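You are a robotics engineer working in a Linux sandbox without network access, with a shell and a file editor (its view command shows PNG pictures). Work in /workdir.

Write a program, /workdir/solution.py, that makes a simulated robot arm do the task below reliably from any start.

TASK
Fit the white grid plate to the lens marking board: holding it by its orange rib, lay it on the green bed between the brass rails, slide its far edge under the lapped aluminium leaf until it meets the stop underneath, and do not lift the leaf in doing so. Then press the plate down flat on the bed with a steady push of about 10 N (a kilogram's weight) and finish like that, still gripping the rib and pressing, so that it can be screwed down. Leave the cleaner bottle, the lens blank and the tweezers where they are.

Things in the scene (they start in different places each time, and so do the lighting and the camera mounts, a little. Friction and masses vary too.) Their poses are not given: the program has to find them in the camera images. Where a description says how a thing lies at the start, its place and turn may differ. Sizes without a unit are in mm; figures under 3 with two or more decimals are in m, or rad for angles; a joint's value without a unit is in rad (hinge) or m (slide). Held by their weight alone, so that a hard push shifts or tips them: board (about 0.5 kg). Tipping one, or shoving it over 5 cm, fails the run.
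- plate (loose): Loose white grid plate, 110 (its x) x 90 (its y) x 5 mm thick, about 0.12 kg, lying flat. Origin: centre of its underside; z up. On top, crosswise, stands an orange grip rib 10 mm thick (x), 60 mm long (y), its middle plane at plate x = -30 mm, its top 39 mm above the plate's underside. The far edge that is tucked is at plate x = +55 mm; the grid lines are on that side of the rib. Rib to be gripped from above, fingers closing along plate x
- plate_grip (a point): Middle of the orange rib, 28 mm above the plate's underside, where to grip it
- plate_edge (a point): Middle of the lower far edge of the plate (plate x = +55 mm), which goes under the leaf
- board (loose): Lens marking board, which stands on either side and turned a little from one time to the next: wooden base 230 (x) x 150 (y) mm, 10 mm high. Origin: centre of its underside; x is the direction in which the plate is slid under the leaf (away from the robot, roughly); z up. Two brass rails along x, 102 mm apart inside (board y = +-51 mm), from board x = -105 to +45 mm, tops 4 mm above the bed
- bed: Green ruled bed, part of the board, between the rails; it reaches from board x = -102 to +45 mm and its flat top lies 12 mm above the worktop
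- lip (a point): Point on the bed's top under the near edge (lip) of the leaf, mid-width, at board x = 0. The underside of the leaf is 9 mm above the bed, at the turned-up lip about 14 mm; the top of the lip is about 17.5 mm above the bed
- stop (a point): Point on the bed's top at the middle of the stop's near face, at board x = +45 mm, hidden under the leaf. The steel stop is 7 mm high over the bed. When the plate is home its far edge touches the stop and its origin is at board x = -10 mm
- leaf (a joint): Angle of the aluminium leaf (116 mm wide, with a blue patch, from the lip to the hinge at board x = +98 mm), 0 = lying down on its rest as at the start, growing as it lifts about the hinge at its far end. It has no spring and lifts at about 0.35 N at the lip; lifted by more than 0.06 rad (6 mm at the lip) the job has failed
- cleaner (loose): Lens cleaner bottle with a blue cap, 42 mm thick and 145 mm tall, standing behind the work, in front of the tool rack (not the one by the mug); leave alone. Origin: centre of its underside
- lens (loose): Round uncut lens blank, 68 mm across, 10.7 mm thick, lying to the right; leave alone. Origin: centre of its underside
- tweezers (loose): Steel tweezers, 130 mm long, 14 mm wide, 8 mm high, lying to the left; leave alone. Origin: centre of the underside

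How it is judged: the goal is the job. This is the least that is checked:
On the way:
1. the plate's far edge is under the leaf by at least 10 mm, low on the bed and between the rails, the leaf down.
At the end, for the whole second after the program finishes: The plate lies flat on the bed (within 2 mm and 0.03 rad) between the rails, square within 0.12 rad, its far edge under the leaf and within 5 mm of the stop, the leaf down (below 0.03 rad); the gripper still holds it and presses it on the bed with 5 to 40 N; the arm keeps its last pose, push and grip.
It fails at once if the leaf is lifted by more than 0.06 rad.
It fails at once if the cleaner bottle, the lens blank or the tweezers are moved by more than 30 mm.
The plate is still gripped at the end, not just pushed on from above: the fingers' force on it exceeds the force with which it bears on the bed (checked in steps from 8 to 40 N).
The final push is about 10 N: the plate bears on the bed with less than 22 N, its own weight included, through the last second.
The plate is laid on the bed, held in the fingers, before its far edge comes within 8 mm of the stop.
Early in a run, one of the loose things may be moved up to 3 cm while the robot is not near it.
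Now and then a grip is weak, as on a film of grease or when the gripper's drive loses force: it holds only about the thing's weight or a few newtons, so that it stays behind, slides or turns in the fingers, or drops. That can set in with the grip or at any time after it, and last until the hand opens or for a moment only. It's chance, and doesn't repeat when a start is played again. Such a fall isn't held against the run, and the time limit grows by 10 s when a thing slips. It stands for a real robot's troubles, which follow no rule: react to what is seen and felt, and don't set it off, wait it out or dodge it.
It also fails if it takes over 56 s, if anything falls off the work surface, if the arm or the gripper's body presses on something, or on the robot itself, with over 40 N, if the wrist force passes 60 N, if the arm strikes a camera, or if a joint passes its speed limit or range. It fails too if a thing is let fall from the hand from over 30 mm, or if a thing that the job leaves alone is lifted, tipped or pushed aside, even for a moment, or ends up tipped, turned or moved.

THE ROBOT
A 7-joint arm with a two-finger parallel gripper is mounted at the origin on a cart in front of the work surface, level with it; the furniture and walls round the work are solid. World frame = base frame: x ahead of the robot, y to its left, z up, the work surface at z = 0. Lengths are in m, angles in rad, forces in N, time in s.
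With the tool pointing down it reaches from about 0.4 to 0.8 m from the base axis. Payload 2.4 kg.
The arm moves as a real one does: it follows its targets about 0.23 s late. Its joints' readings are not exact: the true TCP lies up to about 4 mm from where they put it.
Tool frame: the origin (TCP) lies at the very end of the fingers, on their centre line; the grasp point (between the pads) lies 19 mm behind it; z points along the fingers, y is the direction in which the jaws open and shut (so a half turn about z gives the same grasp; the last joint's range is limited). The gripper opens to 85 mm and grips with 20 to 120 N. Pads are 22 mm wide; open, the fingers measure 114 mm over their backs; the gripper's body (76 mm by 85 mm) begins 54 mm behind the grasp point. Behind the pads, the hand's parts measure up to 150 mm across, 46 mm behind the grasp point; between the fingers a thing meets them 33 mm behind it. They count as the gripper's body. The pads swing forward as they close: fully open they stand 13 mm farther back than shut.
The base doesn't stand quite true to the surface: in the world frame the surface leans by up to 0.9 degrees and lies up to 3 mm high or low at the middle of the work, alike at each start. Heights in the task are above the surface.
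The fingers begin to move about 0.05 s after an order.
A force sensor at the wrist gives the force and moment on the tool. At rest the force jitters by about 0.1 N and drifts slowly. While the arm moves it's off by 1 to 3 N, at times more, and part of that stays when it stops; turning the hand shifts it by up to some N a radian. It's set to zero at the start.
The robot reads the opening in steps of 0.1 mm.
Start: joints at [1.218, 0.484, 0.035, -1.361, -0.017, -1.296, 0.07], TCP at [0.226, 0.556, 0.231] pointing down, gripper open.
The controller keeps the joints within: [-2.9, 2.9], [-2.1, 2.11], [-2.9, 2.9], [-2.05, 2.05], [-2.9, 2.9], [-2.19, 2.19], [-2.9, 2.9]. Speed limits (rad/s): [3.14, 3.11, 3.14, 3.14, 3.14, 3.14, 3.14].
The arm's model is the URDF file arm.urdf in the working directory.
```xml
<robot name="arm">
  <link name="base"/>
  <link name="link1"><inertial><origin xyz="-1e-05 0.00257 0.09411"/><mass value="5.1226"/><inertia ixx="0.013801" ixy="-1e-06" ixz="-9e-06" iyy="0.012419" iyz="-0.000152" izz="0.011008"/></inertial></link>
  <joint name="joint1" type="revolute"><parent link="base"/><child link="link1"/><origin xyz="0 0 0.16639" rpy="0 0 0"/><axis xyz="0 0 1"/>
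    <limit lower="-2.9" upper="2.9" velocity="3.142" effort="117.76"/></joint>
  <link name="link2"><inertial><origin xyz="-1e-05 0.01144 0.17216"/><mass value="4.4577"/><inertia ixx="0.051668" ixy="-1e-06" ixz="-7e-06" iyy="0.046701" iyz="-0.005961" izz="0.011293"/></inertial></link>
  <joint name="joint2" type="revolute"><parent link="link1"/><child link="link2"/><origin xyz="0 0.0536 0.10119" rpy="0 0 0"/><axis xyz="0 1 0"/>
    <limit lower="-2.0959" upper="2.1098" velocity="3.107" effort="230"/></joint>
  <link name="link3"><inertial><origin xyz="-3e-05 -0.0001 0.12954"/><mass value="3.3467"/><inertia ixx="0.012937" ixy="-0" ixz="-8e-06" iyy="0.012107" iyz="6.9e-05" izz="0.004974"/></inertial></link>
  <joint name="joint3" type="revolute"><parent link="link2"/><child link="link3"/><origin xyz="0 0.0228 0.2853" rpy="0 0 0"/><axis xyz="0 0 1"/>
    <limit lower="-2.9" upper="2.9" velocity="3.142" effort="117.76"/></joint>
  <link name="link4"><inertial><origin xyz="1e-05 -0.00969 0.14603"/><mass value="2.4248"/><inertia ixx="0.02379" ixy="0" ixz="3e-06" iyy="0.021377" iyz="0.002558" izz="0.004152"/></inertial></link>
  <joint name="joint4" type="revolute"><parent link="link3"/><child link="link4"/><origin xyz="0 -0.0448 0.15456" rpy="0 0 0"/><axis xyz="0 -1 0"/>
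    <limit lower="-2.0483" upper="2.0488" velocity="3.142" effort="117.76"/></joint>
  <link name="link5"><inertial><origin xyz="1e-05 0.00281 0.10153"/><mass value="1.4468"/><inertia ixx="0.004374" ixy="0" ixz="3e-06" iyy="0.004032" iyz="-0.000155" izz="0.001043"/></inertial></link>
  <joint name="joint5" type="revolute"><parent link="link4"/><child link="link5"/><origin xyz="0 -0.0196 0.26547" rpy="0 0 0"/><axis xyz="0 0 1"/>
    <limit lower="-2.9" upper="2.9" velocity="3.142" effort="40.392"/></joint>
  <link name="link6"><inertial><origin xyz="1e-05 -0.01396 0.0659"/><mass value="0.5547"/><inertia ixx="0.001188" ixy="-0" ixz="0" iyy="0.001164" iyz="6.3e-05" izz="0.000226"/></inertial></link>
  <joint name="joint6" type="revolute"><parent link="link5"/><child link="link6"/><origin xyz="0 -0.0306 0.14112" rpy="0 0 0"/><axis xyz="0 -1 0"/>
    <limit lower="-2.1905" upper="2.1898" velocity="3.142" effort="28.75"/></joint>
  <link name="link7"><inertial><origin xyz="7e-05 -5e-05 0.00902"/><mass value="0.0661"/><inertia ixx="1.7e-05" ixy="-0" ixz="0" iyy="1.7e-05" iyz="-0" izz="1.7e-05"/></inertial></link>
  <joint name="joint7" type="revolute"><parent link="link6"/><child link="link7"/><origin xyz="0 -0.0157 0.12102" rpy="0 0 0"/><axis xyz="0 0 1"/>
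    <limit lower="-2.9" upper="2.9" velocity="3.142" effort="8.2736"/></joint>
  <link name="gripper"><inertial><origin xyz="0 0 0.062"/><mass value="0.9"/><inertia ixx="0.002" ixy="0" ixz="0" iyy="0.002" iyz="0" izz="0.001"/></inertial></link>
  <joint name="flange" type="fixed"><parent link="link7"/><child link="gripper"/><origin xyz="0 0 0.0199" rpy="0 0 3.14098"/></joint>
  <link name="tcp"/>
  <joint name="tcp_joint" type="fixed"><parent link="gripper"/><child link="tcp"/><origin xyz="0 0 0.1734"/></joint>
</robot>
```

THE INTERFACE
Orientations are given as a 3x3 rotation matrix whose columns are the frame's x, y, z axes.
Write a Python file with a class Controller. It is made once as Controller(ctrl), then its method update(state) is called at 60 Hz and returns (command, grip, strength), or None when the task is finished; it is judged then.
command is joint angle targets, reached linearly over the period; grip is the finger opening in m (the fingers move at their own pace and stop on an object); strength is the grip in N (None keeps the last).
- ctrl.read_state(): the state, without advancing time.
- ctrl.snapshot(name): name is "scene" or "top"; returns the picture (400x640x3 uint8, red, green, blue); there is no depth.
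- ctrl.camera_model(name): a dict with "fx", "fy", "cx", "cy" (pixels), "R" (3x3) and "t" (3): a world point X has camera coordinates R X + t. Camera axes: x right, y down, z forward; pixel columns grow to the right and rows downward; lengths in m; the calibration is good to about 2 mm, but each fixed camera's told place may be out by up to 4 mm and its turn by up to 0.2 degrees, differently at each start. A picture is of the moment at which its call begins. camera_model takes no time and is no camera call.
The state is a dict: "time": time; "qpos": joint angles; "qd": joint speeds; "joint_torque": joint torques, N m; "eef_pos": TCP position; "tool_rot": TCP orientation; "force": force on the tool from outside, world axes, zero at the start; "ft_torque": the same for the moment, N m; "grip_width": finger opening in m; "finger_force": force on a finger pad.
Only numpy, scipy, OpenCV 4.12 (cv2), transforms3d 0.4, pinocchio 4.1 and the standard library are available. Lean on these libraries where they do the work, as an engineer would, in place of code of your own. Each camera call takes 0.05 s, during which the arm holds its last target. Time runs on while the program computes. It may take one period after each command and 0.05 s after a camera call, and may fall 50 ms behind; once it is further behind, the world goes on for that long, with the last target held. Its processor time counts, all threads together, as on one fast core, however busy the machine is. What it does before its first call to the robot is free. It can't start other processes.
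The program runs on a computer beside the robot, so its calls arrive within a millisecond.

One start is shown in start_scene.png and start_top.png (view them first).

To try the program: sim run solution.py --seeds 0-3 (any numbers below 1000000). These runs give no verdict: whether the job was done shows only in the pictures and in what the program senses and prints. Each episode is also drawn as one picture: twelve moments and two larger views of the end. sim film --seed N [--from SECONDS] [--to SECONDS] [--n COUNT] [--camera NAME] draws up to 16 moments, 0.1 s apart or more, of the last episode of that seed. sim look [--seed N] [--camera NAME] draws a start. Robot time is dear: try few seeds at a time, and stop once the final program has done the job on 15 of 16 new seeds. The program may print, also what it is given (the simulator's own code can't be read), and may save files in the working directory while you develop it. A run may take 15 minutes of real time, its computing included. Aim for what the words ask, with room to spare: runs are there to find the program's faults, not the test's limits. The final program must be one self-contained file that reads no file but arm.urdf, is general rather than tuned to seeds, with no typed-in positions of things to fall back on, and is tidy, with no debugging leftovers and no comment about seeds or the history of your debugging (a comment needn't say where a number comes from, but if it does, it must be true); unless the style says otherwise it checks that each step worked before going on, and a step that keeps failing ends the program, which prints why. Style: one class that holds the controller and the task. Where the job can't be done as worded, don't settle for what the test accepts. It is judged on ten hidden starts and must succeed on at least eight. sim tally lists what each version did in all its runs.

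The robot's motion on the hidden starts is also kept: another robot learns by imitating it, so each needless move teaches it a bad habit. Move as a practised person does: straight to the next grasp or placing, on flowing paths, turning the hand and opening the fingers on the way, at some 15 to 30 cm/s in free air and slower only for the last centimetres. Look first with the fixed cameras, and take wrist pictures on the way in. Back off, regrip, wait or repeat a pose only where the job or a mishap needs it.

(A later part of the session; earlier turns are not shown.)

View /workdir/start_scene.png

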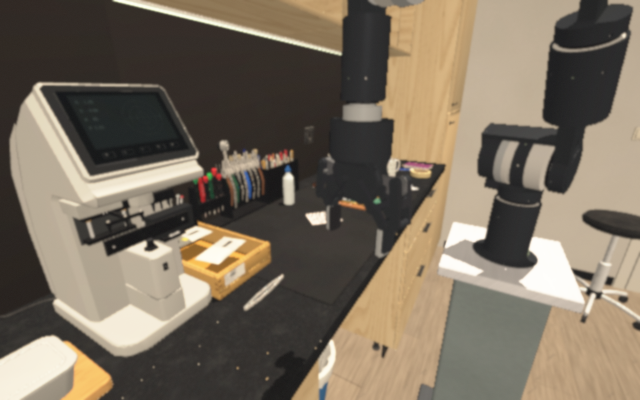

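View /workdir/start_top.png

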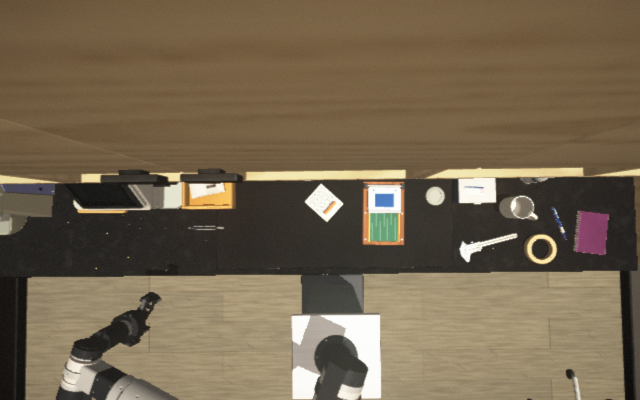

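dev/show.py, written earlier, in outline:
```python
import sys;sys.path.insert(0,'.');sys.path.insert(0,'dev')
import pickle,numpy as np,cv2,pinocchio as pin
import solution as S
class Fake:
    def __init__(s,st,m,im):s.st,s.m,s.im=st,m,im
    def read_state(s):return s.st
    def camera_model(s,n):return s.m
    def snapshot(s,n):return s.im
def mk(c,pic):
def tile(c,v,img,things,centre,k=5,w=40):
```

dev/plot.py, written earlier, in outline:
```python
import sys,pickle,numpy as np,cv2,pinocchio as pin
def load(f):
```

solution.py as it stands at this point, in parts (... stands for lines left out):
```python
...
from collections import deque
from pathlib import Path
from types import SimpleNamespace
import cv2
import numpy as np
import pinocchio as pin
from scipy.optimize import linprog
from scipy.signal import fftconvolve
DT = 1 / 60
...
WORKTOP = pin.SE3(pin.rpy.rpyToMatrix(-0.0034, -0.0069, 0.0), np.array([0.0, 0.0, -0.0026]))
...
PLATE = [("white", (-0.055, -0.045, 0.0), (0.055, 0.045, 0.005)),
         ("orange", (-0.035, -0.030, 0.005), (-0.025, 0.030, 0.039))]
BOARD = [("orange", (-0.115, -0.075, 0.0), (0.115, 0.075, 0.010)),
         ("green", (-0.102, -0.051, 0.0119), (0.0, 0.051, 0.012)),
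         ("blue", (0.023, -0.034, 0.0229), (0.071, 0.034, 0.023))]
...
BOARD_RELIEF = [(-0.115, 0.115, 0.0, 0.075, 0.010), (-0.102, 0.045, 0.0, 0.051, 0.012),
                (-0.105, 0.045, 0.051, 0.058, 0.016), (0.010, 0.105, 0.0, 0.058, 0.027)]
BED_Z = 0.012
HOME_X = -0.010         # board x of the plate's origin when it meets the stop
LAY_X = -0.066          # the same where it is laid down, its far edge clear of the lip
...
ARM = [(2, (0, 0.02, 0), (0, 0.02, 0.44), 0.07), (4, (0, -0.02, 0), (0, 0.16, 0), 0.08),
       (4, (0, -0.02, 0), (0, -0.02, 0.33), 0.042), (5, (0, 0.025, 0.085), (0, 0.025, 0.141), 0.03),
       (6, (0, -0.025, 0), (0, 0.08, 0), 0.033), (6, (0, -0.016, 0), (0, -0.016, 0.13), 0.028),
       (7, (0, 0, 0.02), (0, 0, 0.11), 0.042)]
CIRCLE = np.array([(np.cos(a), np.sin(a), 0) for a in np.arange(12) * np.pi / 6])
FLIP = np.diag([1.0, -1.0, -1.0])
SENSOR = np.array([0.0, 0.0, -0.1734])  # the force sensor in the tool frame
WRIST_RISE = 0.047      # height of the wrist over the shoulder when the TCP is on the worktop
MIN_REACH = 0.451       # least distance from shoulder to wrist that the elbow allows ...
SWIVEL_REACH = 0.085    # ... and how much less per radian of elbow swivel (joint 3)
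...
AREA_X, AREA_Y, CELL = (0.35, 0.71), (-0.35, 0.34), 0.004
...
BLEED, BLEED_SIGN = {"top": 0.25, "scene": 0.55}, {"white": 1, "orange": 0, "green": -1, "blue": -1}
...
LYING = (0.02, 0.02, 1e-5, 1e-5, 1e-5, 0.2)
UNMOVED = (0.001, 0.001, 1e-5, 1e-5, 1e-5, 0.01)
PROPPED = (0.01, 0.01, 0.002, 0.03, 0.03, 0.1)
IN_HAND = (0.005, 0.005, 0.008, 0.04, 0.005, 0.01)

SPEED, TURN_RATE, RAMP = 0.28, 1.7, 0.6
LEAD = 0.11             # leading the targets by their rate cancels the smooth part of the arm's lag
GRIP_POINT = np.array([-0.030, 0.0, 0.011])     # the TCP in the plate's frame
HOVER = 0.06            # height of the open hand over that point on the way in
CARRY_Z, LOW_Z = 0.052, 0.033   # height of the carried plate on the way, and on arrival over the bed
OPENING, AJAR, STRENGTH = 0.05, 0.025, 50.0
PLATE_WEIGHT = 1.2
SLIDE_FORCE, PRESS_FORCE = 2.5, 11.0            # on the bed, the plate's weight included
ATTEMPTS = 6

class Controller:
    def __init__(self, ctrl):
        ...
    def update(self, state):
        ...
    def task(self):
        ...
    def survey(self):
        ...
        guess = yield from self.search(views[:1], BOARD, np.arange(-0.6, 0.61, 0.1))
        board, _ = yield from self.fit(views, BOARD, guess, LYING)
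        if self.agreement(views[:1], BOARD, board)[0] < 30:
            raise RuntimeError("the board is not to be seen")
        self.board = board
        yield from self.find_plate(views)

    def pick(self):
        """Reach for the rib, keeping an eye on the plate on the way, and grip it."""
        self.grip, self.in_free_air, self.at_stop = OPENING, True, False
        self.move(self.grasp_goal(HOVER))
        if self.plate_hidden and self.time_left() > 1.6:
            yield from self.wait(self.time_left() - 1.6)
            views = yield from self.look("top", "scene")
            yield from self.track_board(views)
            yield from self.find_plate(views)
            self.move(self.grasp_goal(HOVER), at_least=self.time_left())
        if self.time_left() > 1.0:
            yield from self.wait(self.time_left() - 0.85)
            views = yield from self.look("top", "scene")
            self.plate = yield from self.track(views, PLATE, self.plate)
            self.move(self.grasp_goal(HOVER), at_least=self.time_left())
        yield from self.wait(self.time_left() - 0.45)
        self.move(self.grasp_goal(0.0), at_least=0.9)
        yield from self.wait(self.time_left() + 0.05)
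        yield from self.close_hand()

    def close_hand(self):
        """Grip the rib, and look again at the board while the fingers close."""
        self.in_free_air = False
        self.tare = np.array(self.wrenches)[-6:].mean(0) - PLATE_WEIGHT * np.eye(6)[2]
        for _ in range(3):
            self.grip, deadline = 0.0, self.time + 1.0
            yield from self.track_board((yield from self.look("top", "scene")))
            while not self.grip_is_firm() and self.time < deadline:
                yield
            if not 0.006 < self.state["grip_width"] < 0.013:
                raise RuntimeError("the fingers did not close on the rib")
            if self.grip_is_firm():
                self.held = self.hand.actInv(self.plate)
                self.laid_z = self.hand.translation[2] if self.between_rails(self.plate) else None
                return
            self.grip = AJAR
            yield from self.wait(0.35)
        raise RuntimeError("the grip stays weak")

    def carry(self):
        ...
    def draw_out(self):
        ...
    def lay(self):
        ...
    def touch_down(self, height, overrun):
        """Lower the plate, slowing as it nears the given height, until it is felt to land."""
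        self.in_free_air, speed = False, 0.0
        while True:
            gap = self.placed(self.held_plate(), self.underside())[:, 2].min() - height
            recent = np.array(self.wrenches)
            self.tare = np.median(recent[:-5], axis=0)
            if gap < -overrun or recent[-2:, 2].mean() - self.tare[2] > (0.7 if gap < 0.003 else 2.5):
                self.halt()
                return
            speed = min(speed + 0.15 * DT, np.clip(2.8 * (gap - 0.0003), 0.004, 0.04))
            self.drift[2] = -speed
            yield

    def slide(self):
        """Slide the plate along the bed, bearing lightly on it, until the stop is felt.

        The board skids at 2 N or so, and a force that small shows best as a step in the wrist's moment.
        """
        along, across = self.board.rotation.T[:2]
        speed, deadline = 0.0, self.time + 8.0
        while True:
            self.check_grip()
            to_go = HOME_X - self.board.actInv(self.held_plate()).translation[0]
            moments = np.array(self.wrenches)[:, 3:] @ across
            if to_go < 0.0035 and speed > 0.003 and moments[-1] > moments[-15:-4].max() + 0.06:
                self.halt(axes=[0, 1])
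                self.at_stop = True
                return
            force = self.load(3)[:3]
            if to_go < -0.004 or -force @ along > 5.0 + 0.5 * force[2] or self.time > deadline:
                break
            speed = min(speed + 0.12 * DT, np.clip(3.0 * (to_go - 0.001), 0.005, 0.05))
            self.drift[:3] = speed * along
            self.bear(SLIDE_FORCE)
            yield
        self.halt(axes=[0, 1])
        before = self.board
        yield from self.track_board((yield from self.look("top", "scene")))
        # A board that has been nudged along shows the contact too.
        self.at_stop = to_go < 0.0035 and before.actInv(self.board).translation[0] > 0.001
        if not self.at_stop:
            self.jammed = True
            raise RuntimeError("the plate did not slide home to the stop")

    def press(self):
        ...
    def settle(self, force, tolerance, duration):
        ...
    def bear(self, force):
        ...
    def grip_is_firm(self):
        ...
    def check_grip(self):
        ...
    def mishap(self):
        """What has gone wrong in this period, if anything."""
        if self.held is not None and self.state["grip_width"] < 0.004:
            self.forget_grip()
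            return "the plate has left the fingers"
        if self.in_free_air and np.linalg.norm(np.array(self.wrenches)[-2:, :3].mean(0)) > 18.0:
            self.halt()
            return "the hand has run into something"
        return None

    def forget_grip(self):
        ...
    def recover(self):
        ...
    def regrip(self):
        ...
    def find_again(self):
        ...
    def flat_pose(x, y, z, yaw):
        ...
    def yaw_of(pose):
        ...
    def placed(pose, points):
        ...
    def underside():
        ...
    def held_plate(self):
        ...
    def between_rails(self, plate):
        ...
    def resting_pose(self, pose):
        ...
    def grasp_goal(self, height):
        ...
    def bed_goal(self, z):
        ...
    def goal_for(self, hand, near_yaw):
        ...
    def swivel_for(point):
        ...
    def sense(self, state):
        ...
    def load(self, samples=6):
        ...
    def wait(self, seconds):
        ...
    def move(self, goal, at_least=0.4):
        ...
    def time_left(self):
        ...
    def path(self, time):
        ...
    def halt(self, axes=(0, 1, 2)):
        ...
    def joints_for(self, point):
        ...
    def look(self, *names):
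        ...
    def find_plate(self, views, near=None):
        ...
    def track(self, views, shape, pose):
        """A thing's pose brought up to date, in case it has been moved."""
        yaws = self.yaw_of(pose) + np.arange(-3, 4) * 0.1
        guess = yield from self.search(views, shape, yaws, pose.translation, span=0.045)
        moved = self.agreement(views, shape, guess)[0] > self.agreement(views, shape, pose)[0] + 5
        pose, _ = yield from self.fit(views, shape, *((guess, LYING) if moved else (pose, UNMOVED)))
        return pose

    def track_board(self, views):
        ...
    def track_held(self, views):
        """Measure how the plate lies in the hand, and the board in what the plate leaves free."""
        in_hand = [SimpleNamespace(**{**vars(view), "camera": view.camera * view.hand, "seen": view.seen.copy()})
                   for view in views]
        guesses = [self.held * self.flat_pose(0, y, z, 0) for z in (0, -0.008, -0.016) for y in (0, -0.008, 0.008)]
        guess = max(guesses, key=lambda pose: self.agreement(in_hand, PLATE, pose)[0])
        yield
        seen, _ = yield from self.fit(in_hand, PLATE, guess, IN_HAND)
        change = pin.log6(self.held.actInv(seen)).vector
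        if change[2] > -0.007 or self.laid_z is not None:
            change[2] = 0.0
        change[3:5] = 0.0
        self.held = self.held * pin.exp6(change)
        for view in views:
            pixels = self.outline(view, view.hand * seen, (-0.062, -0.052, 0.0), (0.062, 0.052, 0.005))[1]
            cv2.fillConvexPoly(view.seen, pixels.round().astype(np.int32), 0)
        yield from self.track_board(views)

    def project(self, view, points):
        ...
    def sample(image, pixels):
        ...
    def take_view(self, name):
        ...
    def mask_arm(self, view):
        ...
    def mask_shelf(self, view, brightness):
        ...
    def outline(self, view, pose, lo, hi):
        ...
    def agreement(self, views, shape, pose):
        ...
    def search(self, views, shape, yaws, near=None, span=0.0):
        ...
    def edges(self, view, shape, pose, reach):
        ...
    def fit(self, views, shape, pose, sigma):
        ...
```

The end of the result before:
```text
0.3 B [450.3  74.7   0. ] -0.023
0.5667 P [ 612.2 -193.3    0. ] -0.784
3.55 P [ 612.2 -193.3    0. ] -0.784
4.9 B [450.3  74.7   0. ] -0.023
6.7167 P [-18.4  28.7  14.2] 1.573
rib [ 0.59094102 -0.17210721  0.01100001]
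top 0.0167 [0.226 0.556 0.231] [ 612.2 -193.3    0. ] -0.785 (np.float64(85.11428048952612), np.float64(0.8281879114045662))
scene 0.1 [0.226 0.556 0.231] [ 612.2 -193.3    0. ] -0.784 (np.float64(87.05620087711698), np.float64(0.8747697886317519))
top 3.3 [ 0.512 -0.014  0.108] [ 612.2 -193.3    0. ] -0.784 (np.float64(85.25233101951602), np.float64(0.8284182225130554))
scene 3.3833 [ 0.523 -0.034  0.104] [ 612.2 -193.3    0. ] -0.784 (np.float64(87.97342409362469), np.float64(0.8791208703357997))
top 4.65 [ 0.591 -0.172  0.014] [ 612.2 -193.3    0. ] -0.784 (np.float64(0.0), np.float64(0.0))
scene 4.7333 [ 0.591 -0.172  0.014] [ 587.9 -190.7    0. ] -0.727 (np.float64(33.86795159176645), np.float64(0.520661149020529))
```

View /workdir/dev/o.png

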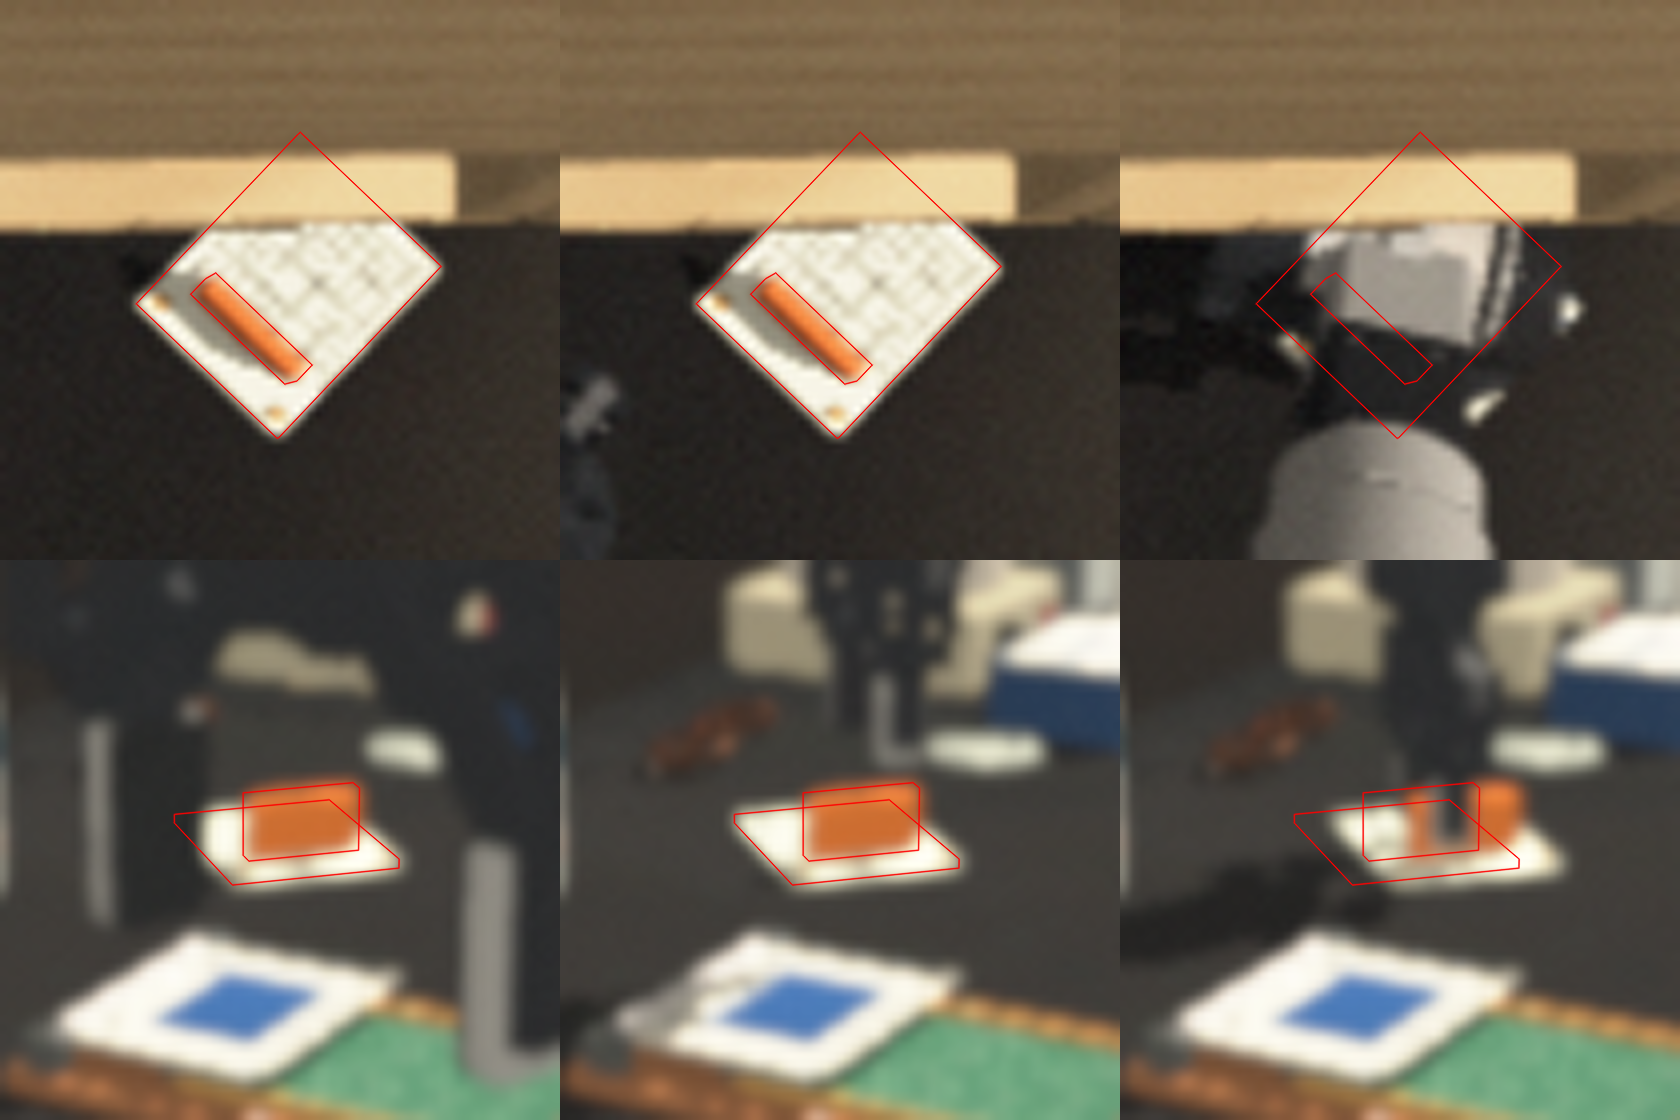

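```bash
cd /workdir; python - <<'E'
s=open('solution.py').read()
def rep(a,b):
    global s
    assert s.count(a)==1,(s.count(a),a);s=s.replace(a,b)
a=s.index("    def pick(");b=s.index("    def close_hand(")
s=s[:a]+'''    def pick(self):
        """Reach for the rib, keeping an eye on the plate on the way, and grip it."""
        self.grip, self.in_free_air, self.at_stop = OPENING, True, False
        self.move(self.grasp_goal(HOVER))
        if self.plate_hidden and self.time_left() > 1.6:
            yield from self.wait(self.time_left() - 1.6)
            views = yield from self.look("top", "scene")
            yield from self.track_board(views)
            yield from self.find_plate(views)
            self.move(self.grasp_goal(HOVER), at_least=self.time_left())
        if self.time_left() > 0.8:
            yield from self.wait(self.time_left() - 0.9)
            self.plate = yield from self.track((yield from self.look("top", "scene")), PLATE, self.plate)
            self.move(self.grasp_goal(HOVER), at_least=self.time_left())
            yield from self.wait(self.time_left() - 0.5)
            self.move(self.grasp_goal(POISED), at_least=0.85)
            yield from self.wait(0.15)
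            # By now the arm hides the plate from above.
            expected = self.plate
            self.plate = yield from self.track((yield from self.look("scene")), PLATE, self.plate)
            if np.linalg.norm(self.plate.translation - expected.translation) > 0.008:
                self.move(self.grasp_goal(POISED))
                yield from self.wait(self.time_left() - 0.2)
        else:
            yield from self.wait(self.time_left() - 0.25)
        self.move(self.grasp_goal(0.0), at_least=0.75)
        yield from self.wait(self.time_left() + 0.03)
        yield from self.close_hand()

'''+s[b:]
rep("HOVER = 0.06            # height of the open hand over that point on the way in","HOVER, POISED = 0.07, 0.038     # heights of the open hand over that point on the way in")
rep("moved = self.agreement(views, shape, guess)[0] > self.agreement(views, shape, pose)[0] + 5","moved = self.agreement(views, shape, guess)[0] > max(self.agreement(views, shape, pose)[0] + 5, 15)")
rep("guesses = [self.held * self.flat_pose(0, y, z, 0) for z in (0, -0.008, -0.016) for y in (0, -0.008, 0.008)]","guesses = [self.held * self.flat_pose(0, y, z, 0)\n                   for z in (0, -0.008, -0.016) for y in (0, -0.008, 0.008, -0.016, 0.016)]")
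open('solution.py','w').write(s)
E
cat > dev/inj.py <<'E'
import sys
open('/workdir/dev/inj_tail.py','w').write('''
def _inject(s,out):
    if not hasattr(s,'n'):s.n=0
    if s.n==0 and s.held is not None and s.log[-1][3]=='%s':
        p=s.board.actInv(s.held_plate()).translation
        if %s: s.n=1;print('  INJECT',s.time,p.round(3))
    if 0<s.n<=%s:
        s.n+=1;return out[0],%s,out[2]
    return out
Controller.inject=_inject
'''%tuple(sys.argv[1:5]))
E
python dev/inj.py carry 'abs(p[1])<.21 and p[2]>.04' 10 0.02; dev/go 7 dev/inj_tail.py
python dev/inj.py carry 'abs(p[1])<.10' 10 0.02; dev/go 8 dev/inj_tail.py
python dev/inj.py carry 'abs(p[1])<.045' 10 0.02; dev/go 1 dev/inj_tail.py
python dev/inj.py carry 'abs(p[1])<.2 and p[2]>.04' 3 0.0105; dev/go 2 dev/inj_tail.py
```

```text
seed 7: ran (18.12 s, 0.31 s of it while the program computed)
  peaks (forces smoothed over 0.04 s; joint_speed as a share of its limit): {'wrist_N': 12.53, 'joint_speed': 0.56}
  printed:
      slow 0.17 0.183 ['search']
      moved 3.7 B [23.2  8.   0. ] -0.002
      INJECT 5.0667 [-0.058  0.207  0.053]
    At 5.5 s: the plate has left the fingers.
      slow 5.47 0.035 ['wait']
      held 11.0 [ 1.4 -0.3 -1.2  1.   0.1 -0.6] [ 0.5  0.4  1.5 25.3]
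      held 11.7 [-2.9 -0.1 -1.3 -6.7 -0.   0.5] [ 0.7  0.8  1.9 24.1]
      stop at [-11.1  -0.1  12.1] laid 23.6
    Plate home and pressed with 10.8 N at 16.4 s.
    /workdir/dev/r_010.pkl F [-3.65  1.13 10.81  0.12  0.67  0.02]
seed 7 drawn, picture: /workdir/pics/film_37_7.png
1 run
seed 8: ran (21.32 s, 0.32 s of it while the program computed)
  peaks (forces smoothed over 0.04 s; joint_speed as a share of its limit): {'wrist_N': 10.99, 'joint_speed': 0.31}
  printed:
      slow 0.17 0.184 ['search']
      moved 3.625 P [16.7  4.6 -0. ] 0.001
      held 7.1 [-2.7 -3.1 -2.7  5.2 -0.  -1. ] [ 0.5  0.5  1.4 18.1]
      INJECT 7.075 [-0.058 -0.097  0.053]
    At 7.4 s: the plate has left the fingers.
      held 13.1 [-1.5  0.1 -2.   0.8  0.1 -1.8] [ 0.4  0.4  1.2 17.7]
      held 13.9 [-0.5  0.1 -1.1  0.6 -0.4 -1.5] [ 0.6  0.4  1.1 15.7]
      stop at [-10.9   0.   11.1] laid 23.2
    Plate home and pressed with 9.8 N at 19.7 s.
      gaps [(0.2, 0.11)]
    /workdir/dev/r_011.pkl F [-3.34 -1.29  9.85 -0.25  0.49  0.01]
seed 8 drawn, picture: /workdir/pics/film_38_8.png
1 run
seed 1: ran (19.87 s, 0.42 s of it while the program computed)
  peaks (forces smoothed over 0.04 s; joint_speed as a share of its limit): {'wrist_N': 17.17, 'joint_speed': 0.28}
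  printed:
      slow 0.17 0.067 ['search']
      held 5.2 [-4.4  0.4 -0.3  9.4  0.   0.7] [ 0.5  0.4  1.8 28.8]
      INJECT 5.4333 [-0.088  0.043  0.053]
    At 5.8 s: the plate has left the fingers.
      held 11.7 [-5.7 -1.  -5.4 16.7  0.3  0.5] [ 0.6  0.8  1.6 21.5]
      held 12.4 [ 0.3  0.3 -5.7 26.   0.1 -0.1] [ 0.6  0.7  1.7 23.3]
    At 13.2 s: the plate did not meet the bed at the expected height.
      held 14.6 [-0.5  0.2 -0.7 16.9  0.1 -1.3] [ 0.6  0.7  1.8 25.7]
      stop at [-10.1   0.2  12. ] laid 23.2
    Plate home and pressed with 10.4 N at 18.1 s.
    /workdir/dev/r_012.pkl F [-3.32  1.23 10.42  0.2   0.56  0.  ]
seed 1 drawn, picture: /workdir/pics/film_39_1.png
1 run
seed 2: ran (12.9 s, 0.22 s of it while the program computed)
  peaks (forces smoothed over 0.04 s; joint_speed as a share of its limit): {'wrist_N': 12.66, 'joint_speed': 0.5}
  printed:
      slow 0.17 0.366 ['search']
      moved 3.6333 B [ 9.4 27.3  0. ] 0.0
      INJECT 4.8333 [0.02  0.197 0.053]
      held 5.3 [ 1.4  1.2 -9.1  3.1  0.  -2.3] [ 0.5  0.4  1.4 23.8]
      held 6.0 [-0.2 -1.1 -0.7 13.8  0.  -0.5] [ 1.9  0.7  1.8 25. ]
    At 6.9 s: the plate did not meet the bed at the expected height.
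      held 8.3 [-0.3 -0.1  0.  -5.   0.   0.1] [ 1.4  0.8  1.7 21.8]
      stop at [-10.4  -0.4  12. ] laid 23.2
    Plate home and pressed with 10.1 N at 11.3 s.
    /workdir/dev/r_013.pkl F [-3.22 -0.62 10.09 -0.18  0.56 -0.02]
seed 2 drawn, picture: /workdir/pics/film_40_2.png
1 run
```

```bash
cd /workdir; python dev/show.py dev/r_01[0-2].pkl 0; python - <<'E'
import sys;sys.path.insert(0,'dev');from show import *
T=[]
for f,a in(('010',4),('011',6),('012',6)):
    t=tiles('dev/r_%s.pkl'%f);T+=t[-16:-4]
cv2.imwrite('dev/o1.png',np.vstack([np.hstack(T[i:i+6]) for i in range(0,len(T),6)])[...,::-1])
E
python dev/plot.py dev/r_012.pkl
```

View /workdir/dev/o1.png

View /workdir/dev/o.png

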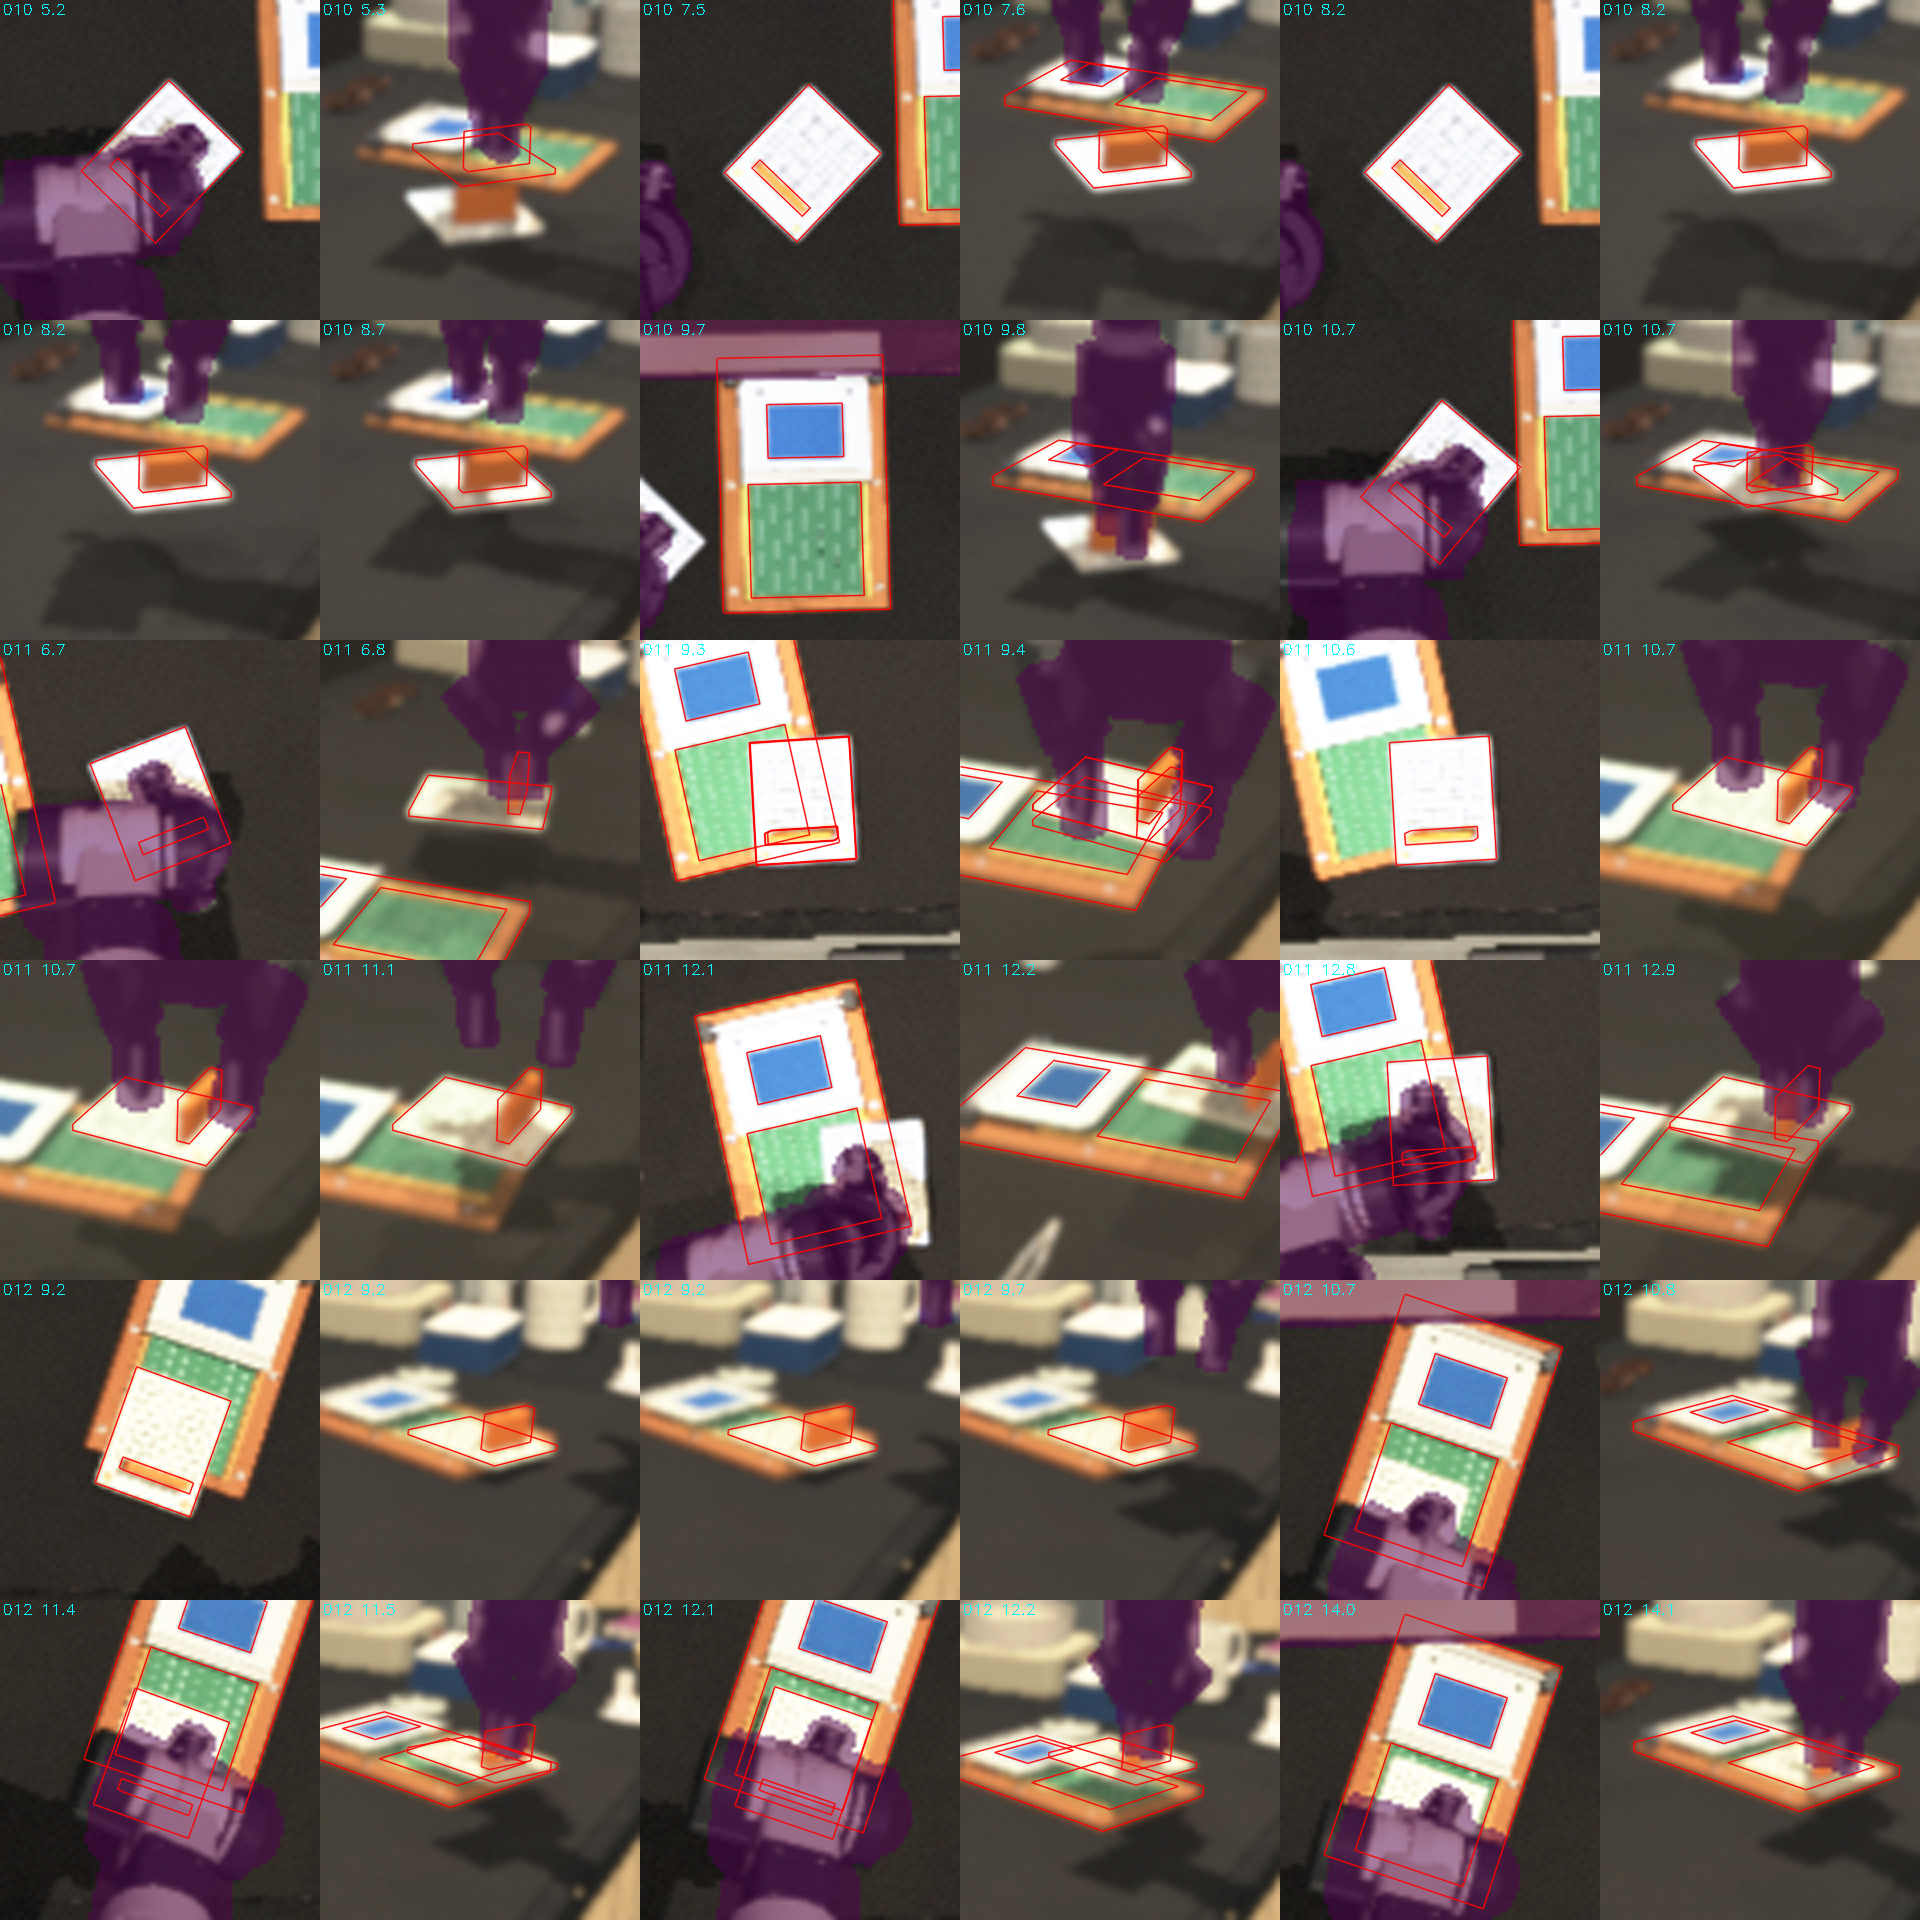

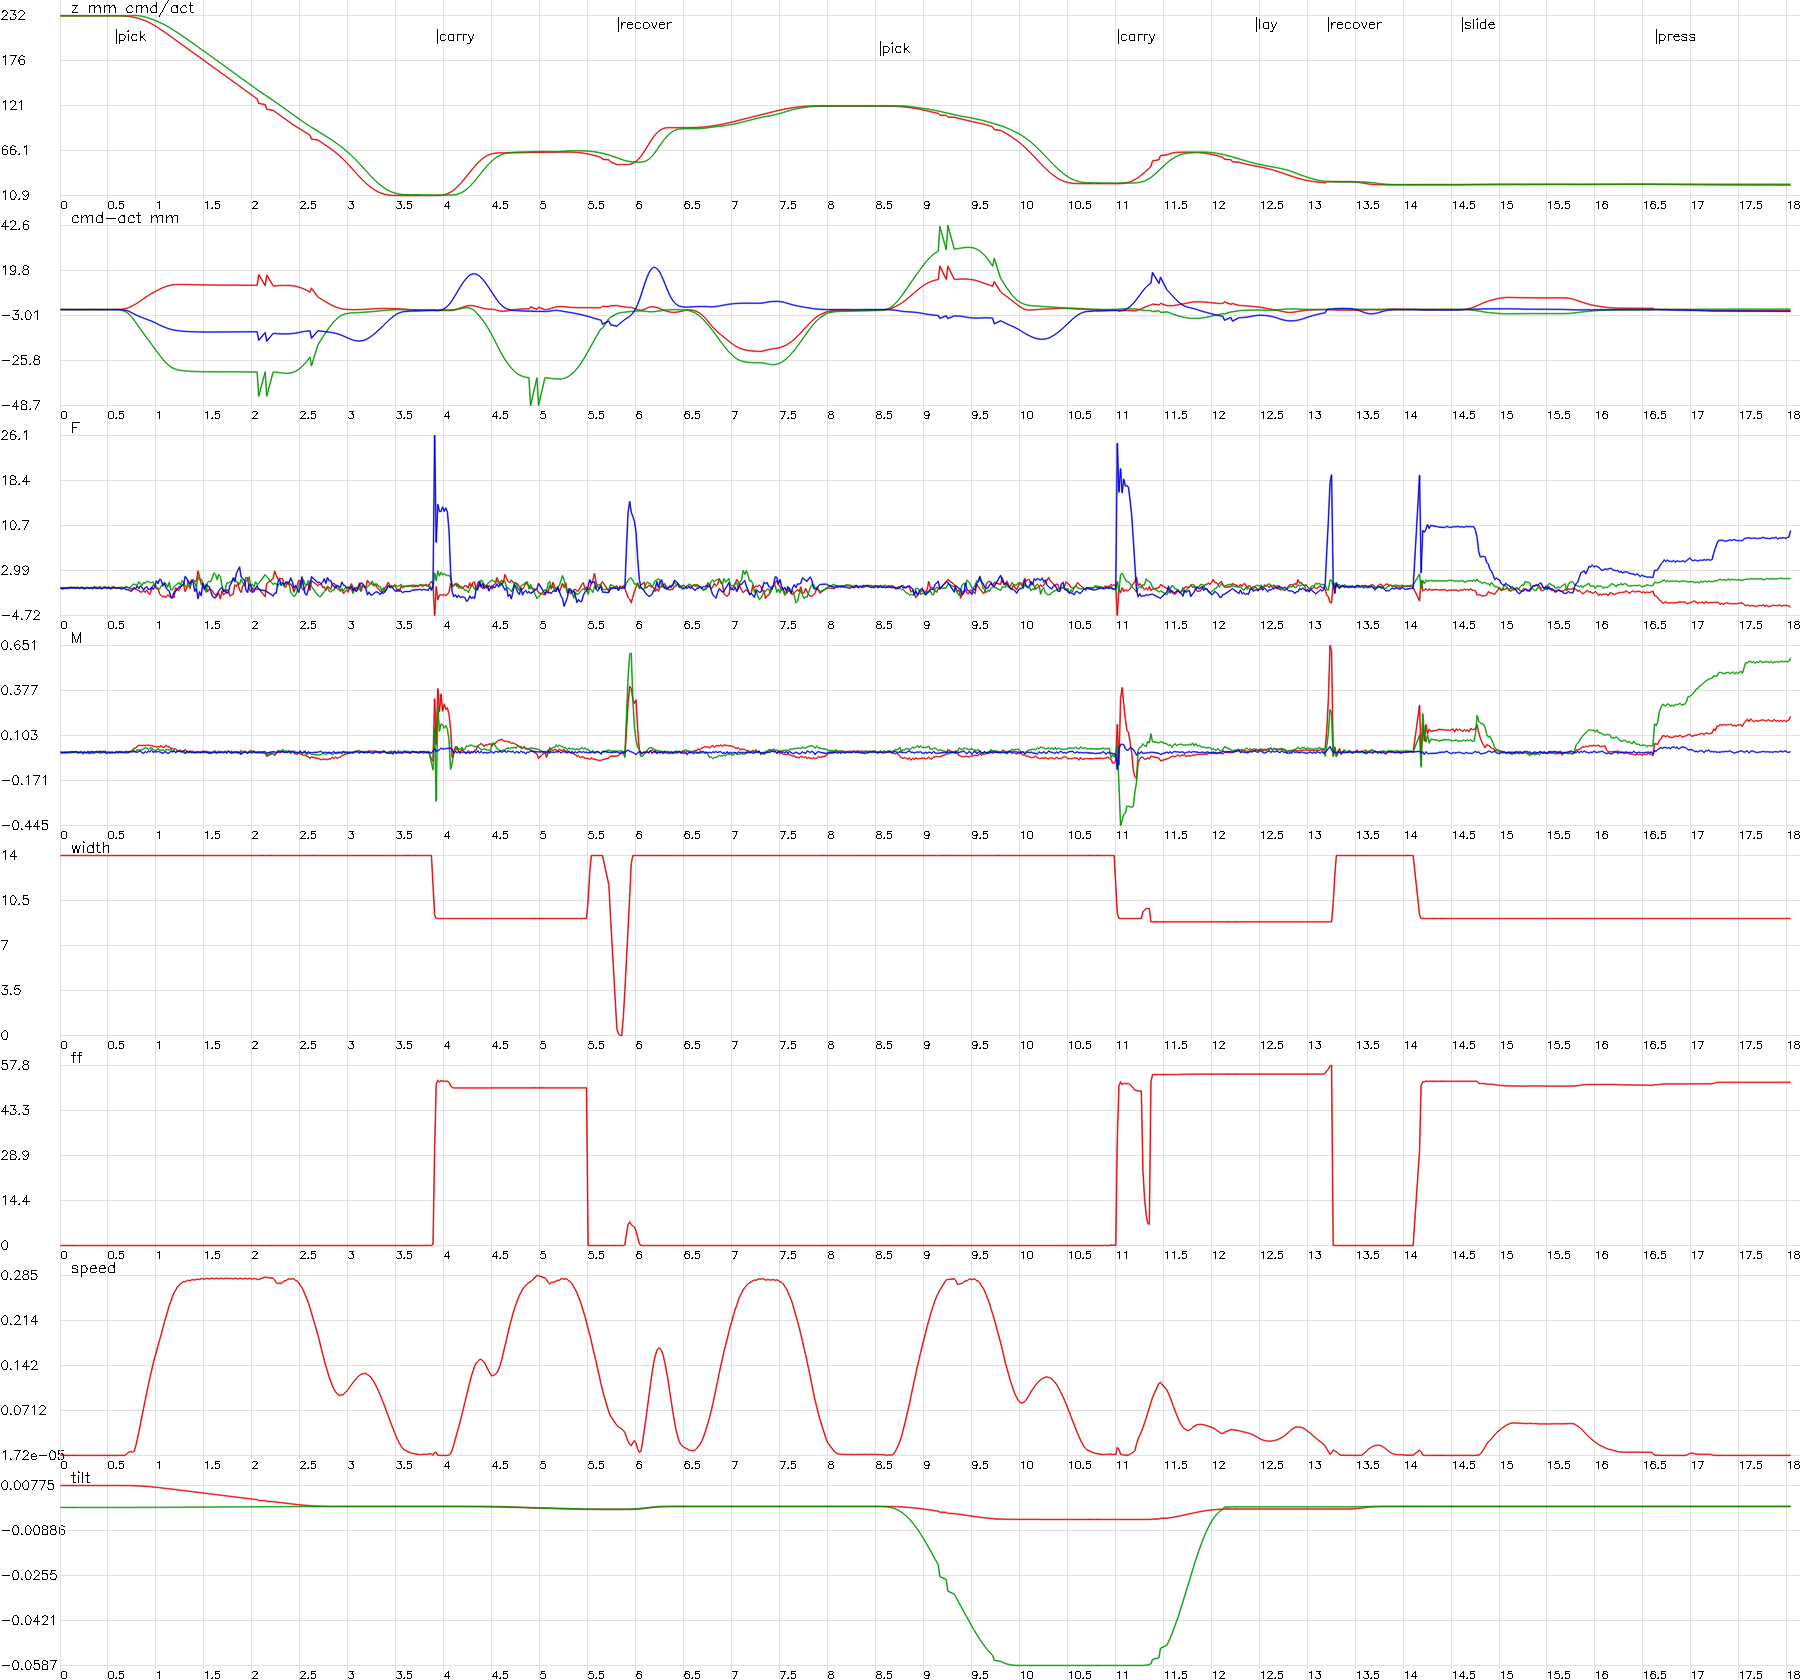

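```bash
cd /workdir; python - <<'E'
s=open('solution.py').read()
def rep(a,b):
    global s
    assert s.count(a)==1,(s.count(a),a);s=s.replace(a,b)
rep("""self.state["grip_width"] < 0.004:
            self.forget_grip()
""","""self.state["grip_width"] < 0.006:
            self.halt(axes=[2])
            self.forget_grip()
""")
rep("mean(0)) > 18.0","mean(0)) > 22.0")
rep("        if self.time_left() > 0.8:\n","        if self.time_left() > 0.8 and self.plate.translation[2] < 0.001:\n")
rep("""            moments = np.array(self.wrenches)[:, 3:] @ across
            if to_go < 0.0035 and speed > 0.003 and moments[-1] > moments[-15:-4].max() + 0.06:
""","""            recent = np.array(self.wrenches)
            moments, pushes = recent[:, 3:] @ across, recent[:, 2]
            friction = 0.05 * max(pushes[-2:].mean() - pushes[-15:-4].mean(), 0.0)
            if to_go < 0.0035 and moments[-1] - moments[-15:-4].max() - friction > 0.05:
""")
open('solution.py','w').write(s)
E
cat > dev/stat.py <<'E'
import sys;sys.path.insert(0,'dev');from show import *;from plot import load
for f in sys.argv[1:]:
    D,pics=load(f);notes=pickle.load(open(f,'rb'))[2];B=pin.SE3([n for n in notes if n['shape']=='B'][-1]['pose'])
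    tag=D['tag'];k=max(i for i in range(1,len(tag)) if tag[i-1]=='slide' and tag[i]!='slide')
    M=D['ft_torque']@B.rotation[:,1];F=D['force'][:,2]
    st=[M[i]-M[i-14:i-3].max()-.05*max(F[i-1:i+1].mean()-F[i-14:i-3].mean(),0) for i in range(k-40,k+5)]
    # bottle from its white body's foot / blue cap in the scene picture
    out=[]
    for pic in (pics[1],pics[-1]):
        m=pic[2];im=pic[3].astype(float);X,Y=np.meshgrid(np.arange(.68,.85,.002),np.arange(-.16,.1,.002))
        def at(z):
            P=np.stack([X,Y,0*X+z],-1)@m['R'].T+m['t'];return cv2.remap(im.astype('f4'),(m['fx']*P[...,0]/P[...,2]+m['cx']).astype('f4'),(m['fy']*P[...,1]/P[...,2]+m['cy']).astype('f4'),1)
        sc=at(.005).min(-1)+at(.02).min(-1)+at(.1).min(-1)-at(-.018).min(-1)*1.5+2*(at(.132)[...,2]-at(.132)[...,0]);sc=cv2.GaussianBlur(sc,(0,0),3)
        i=np.unravel_index(sc.argmax(),sc.shape);out.append(np.array([X[i],Y[i]]))
    b=out[0];low=D['eef_pos'][:,2]<.1
    kn=min(np.linalg.norm(D['eef_pos'][low,:2]+s*.05*D['tool_rot'][low,:2,1]-b,axis=1).min() for s in(-1,0,1))-.021-.02
    print(f[-7:-4],'pre %.3f'%max(st[:36]),np.round(st[38:],2),'bottle',b.round(3),(out[1]-b).round(3),'clear %.3f'%kn,'|q|max',np.abs(D['qpos']).max(0)[[3,6]].round(2))
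E
python dev/stat.py dev/r_00[2-9].pkl dev/r_01*.pkl
```

```text
002 pre -0.001 [-0.03 -0.01  0.12  0.08  0.1   0.15  0.  ] bottle [ 0.78  -0.068] [ 0.002 -0.002] clear 0.197 |q|max [1.98 1.33]
003 pre 0.003 [-0.01 -0.02  0.12  0.13  0.13  0.18  0.06] bottle [0.758 0.064] [0. 0.] clear 0.190 |q|max [2.   2.24]
004 pre -0.004 [-0.02 -0.01  0.07  0.15  0.14  0.19  0.11] bottle [0.776 0.002] [0. 0.] clear 0.272 |q|max [2.02 1.16]
005 pre -0.004 [-0.03  0.05  0.1   0.1   0.13  0.09  0.04] bottle [ 0.75  -0.066] [0. 0.] clear 0.177 |q|max [1.99 1.86]
006 pre 0.001 [-0.01  0.02  0.12  0.07  0.09  0.12 -0.  ] bottle [0.79  0.032] [0. 0.] clear 0.188 |q|max [2.   1.67]
007 pre 0.002 [0.   0.01 0.14 0.12 0.13 0.13 0.01] bottle [0.762 0.018] [0. 0.] clear 0.085 |q|max [2.   2.41]
008 pre 0.009 [-0.02 -0.03  0.08  0.13  0.1   0.14  0.  ] bottle [ 0.74 -0.08] [0. 0.] clear 0.115 |q|max [2.01 2.02]
009 pre 0.008 [-0.01  0.01  0.17  0.17  0.16  0.14 -0.05] bottle [0.768 0.04 ] [0. 0.] clear 0.097 |q|max [1.98 1.76]
010 pre 0.019 [-0.05 -0.03  0.1   0.12  0.14  0.16  0.04] bottle [ 0.766 -0.09 ] [0. 0.] clear 0.197 |q|max [1.99 1.93]
011 pre 0.004 [-0.01  0.01  0.12  0.14  0.17  0.19  0.11] bottle [ 0.766 -0.08 ] [0. 0.] clear 0.193 |q|max [2.03 2.44]
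012 pre -0.024 [-0.03 -0.03  0.11  0.07  0.09  0.15  0.01] bottle [ 0.772 -0.004] [0. 0.] clear 0.253 |q|max [2.02 2.04]
013 pre 0.010 [-0.01 -0.01  0.14  0.14  0.14  0.12 -0.04] bottle [ 0.756 -0.048] [0. 0.] clear 0.245 |q|max [2.03 2.46]
```

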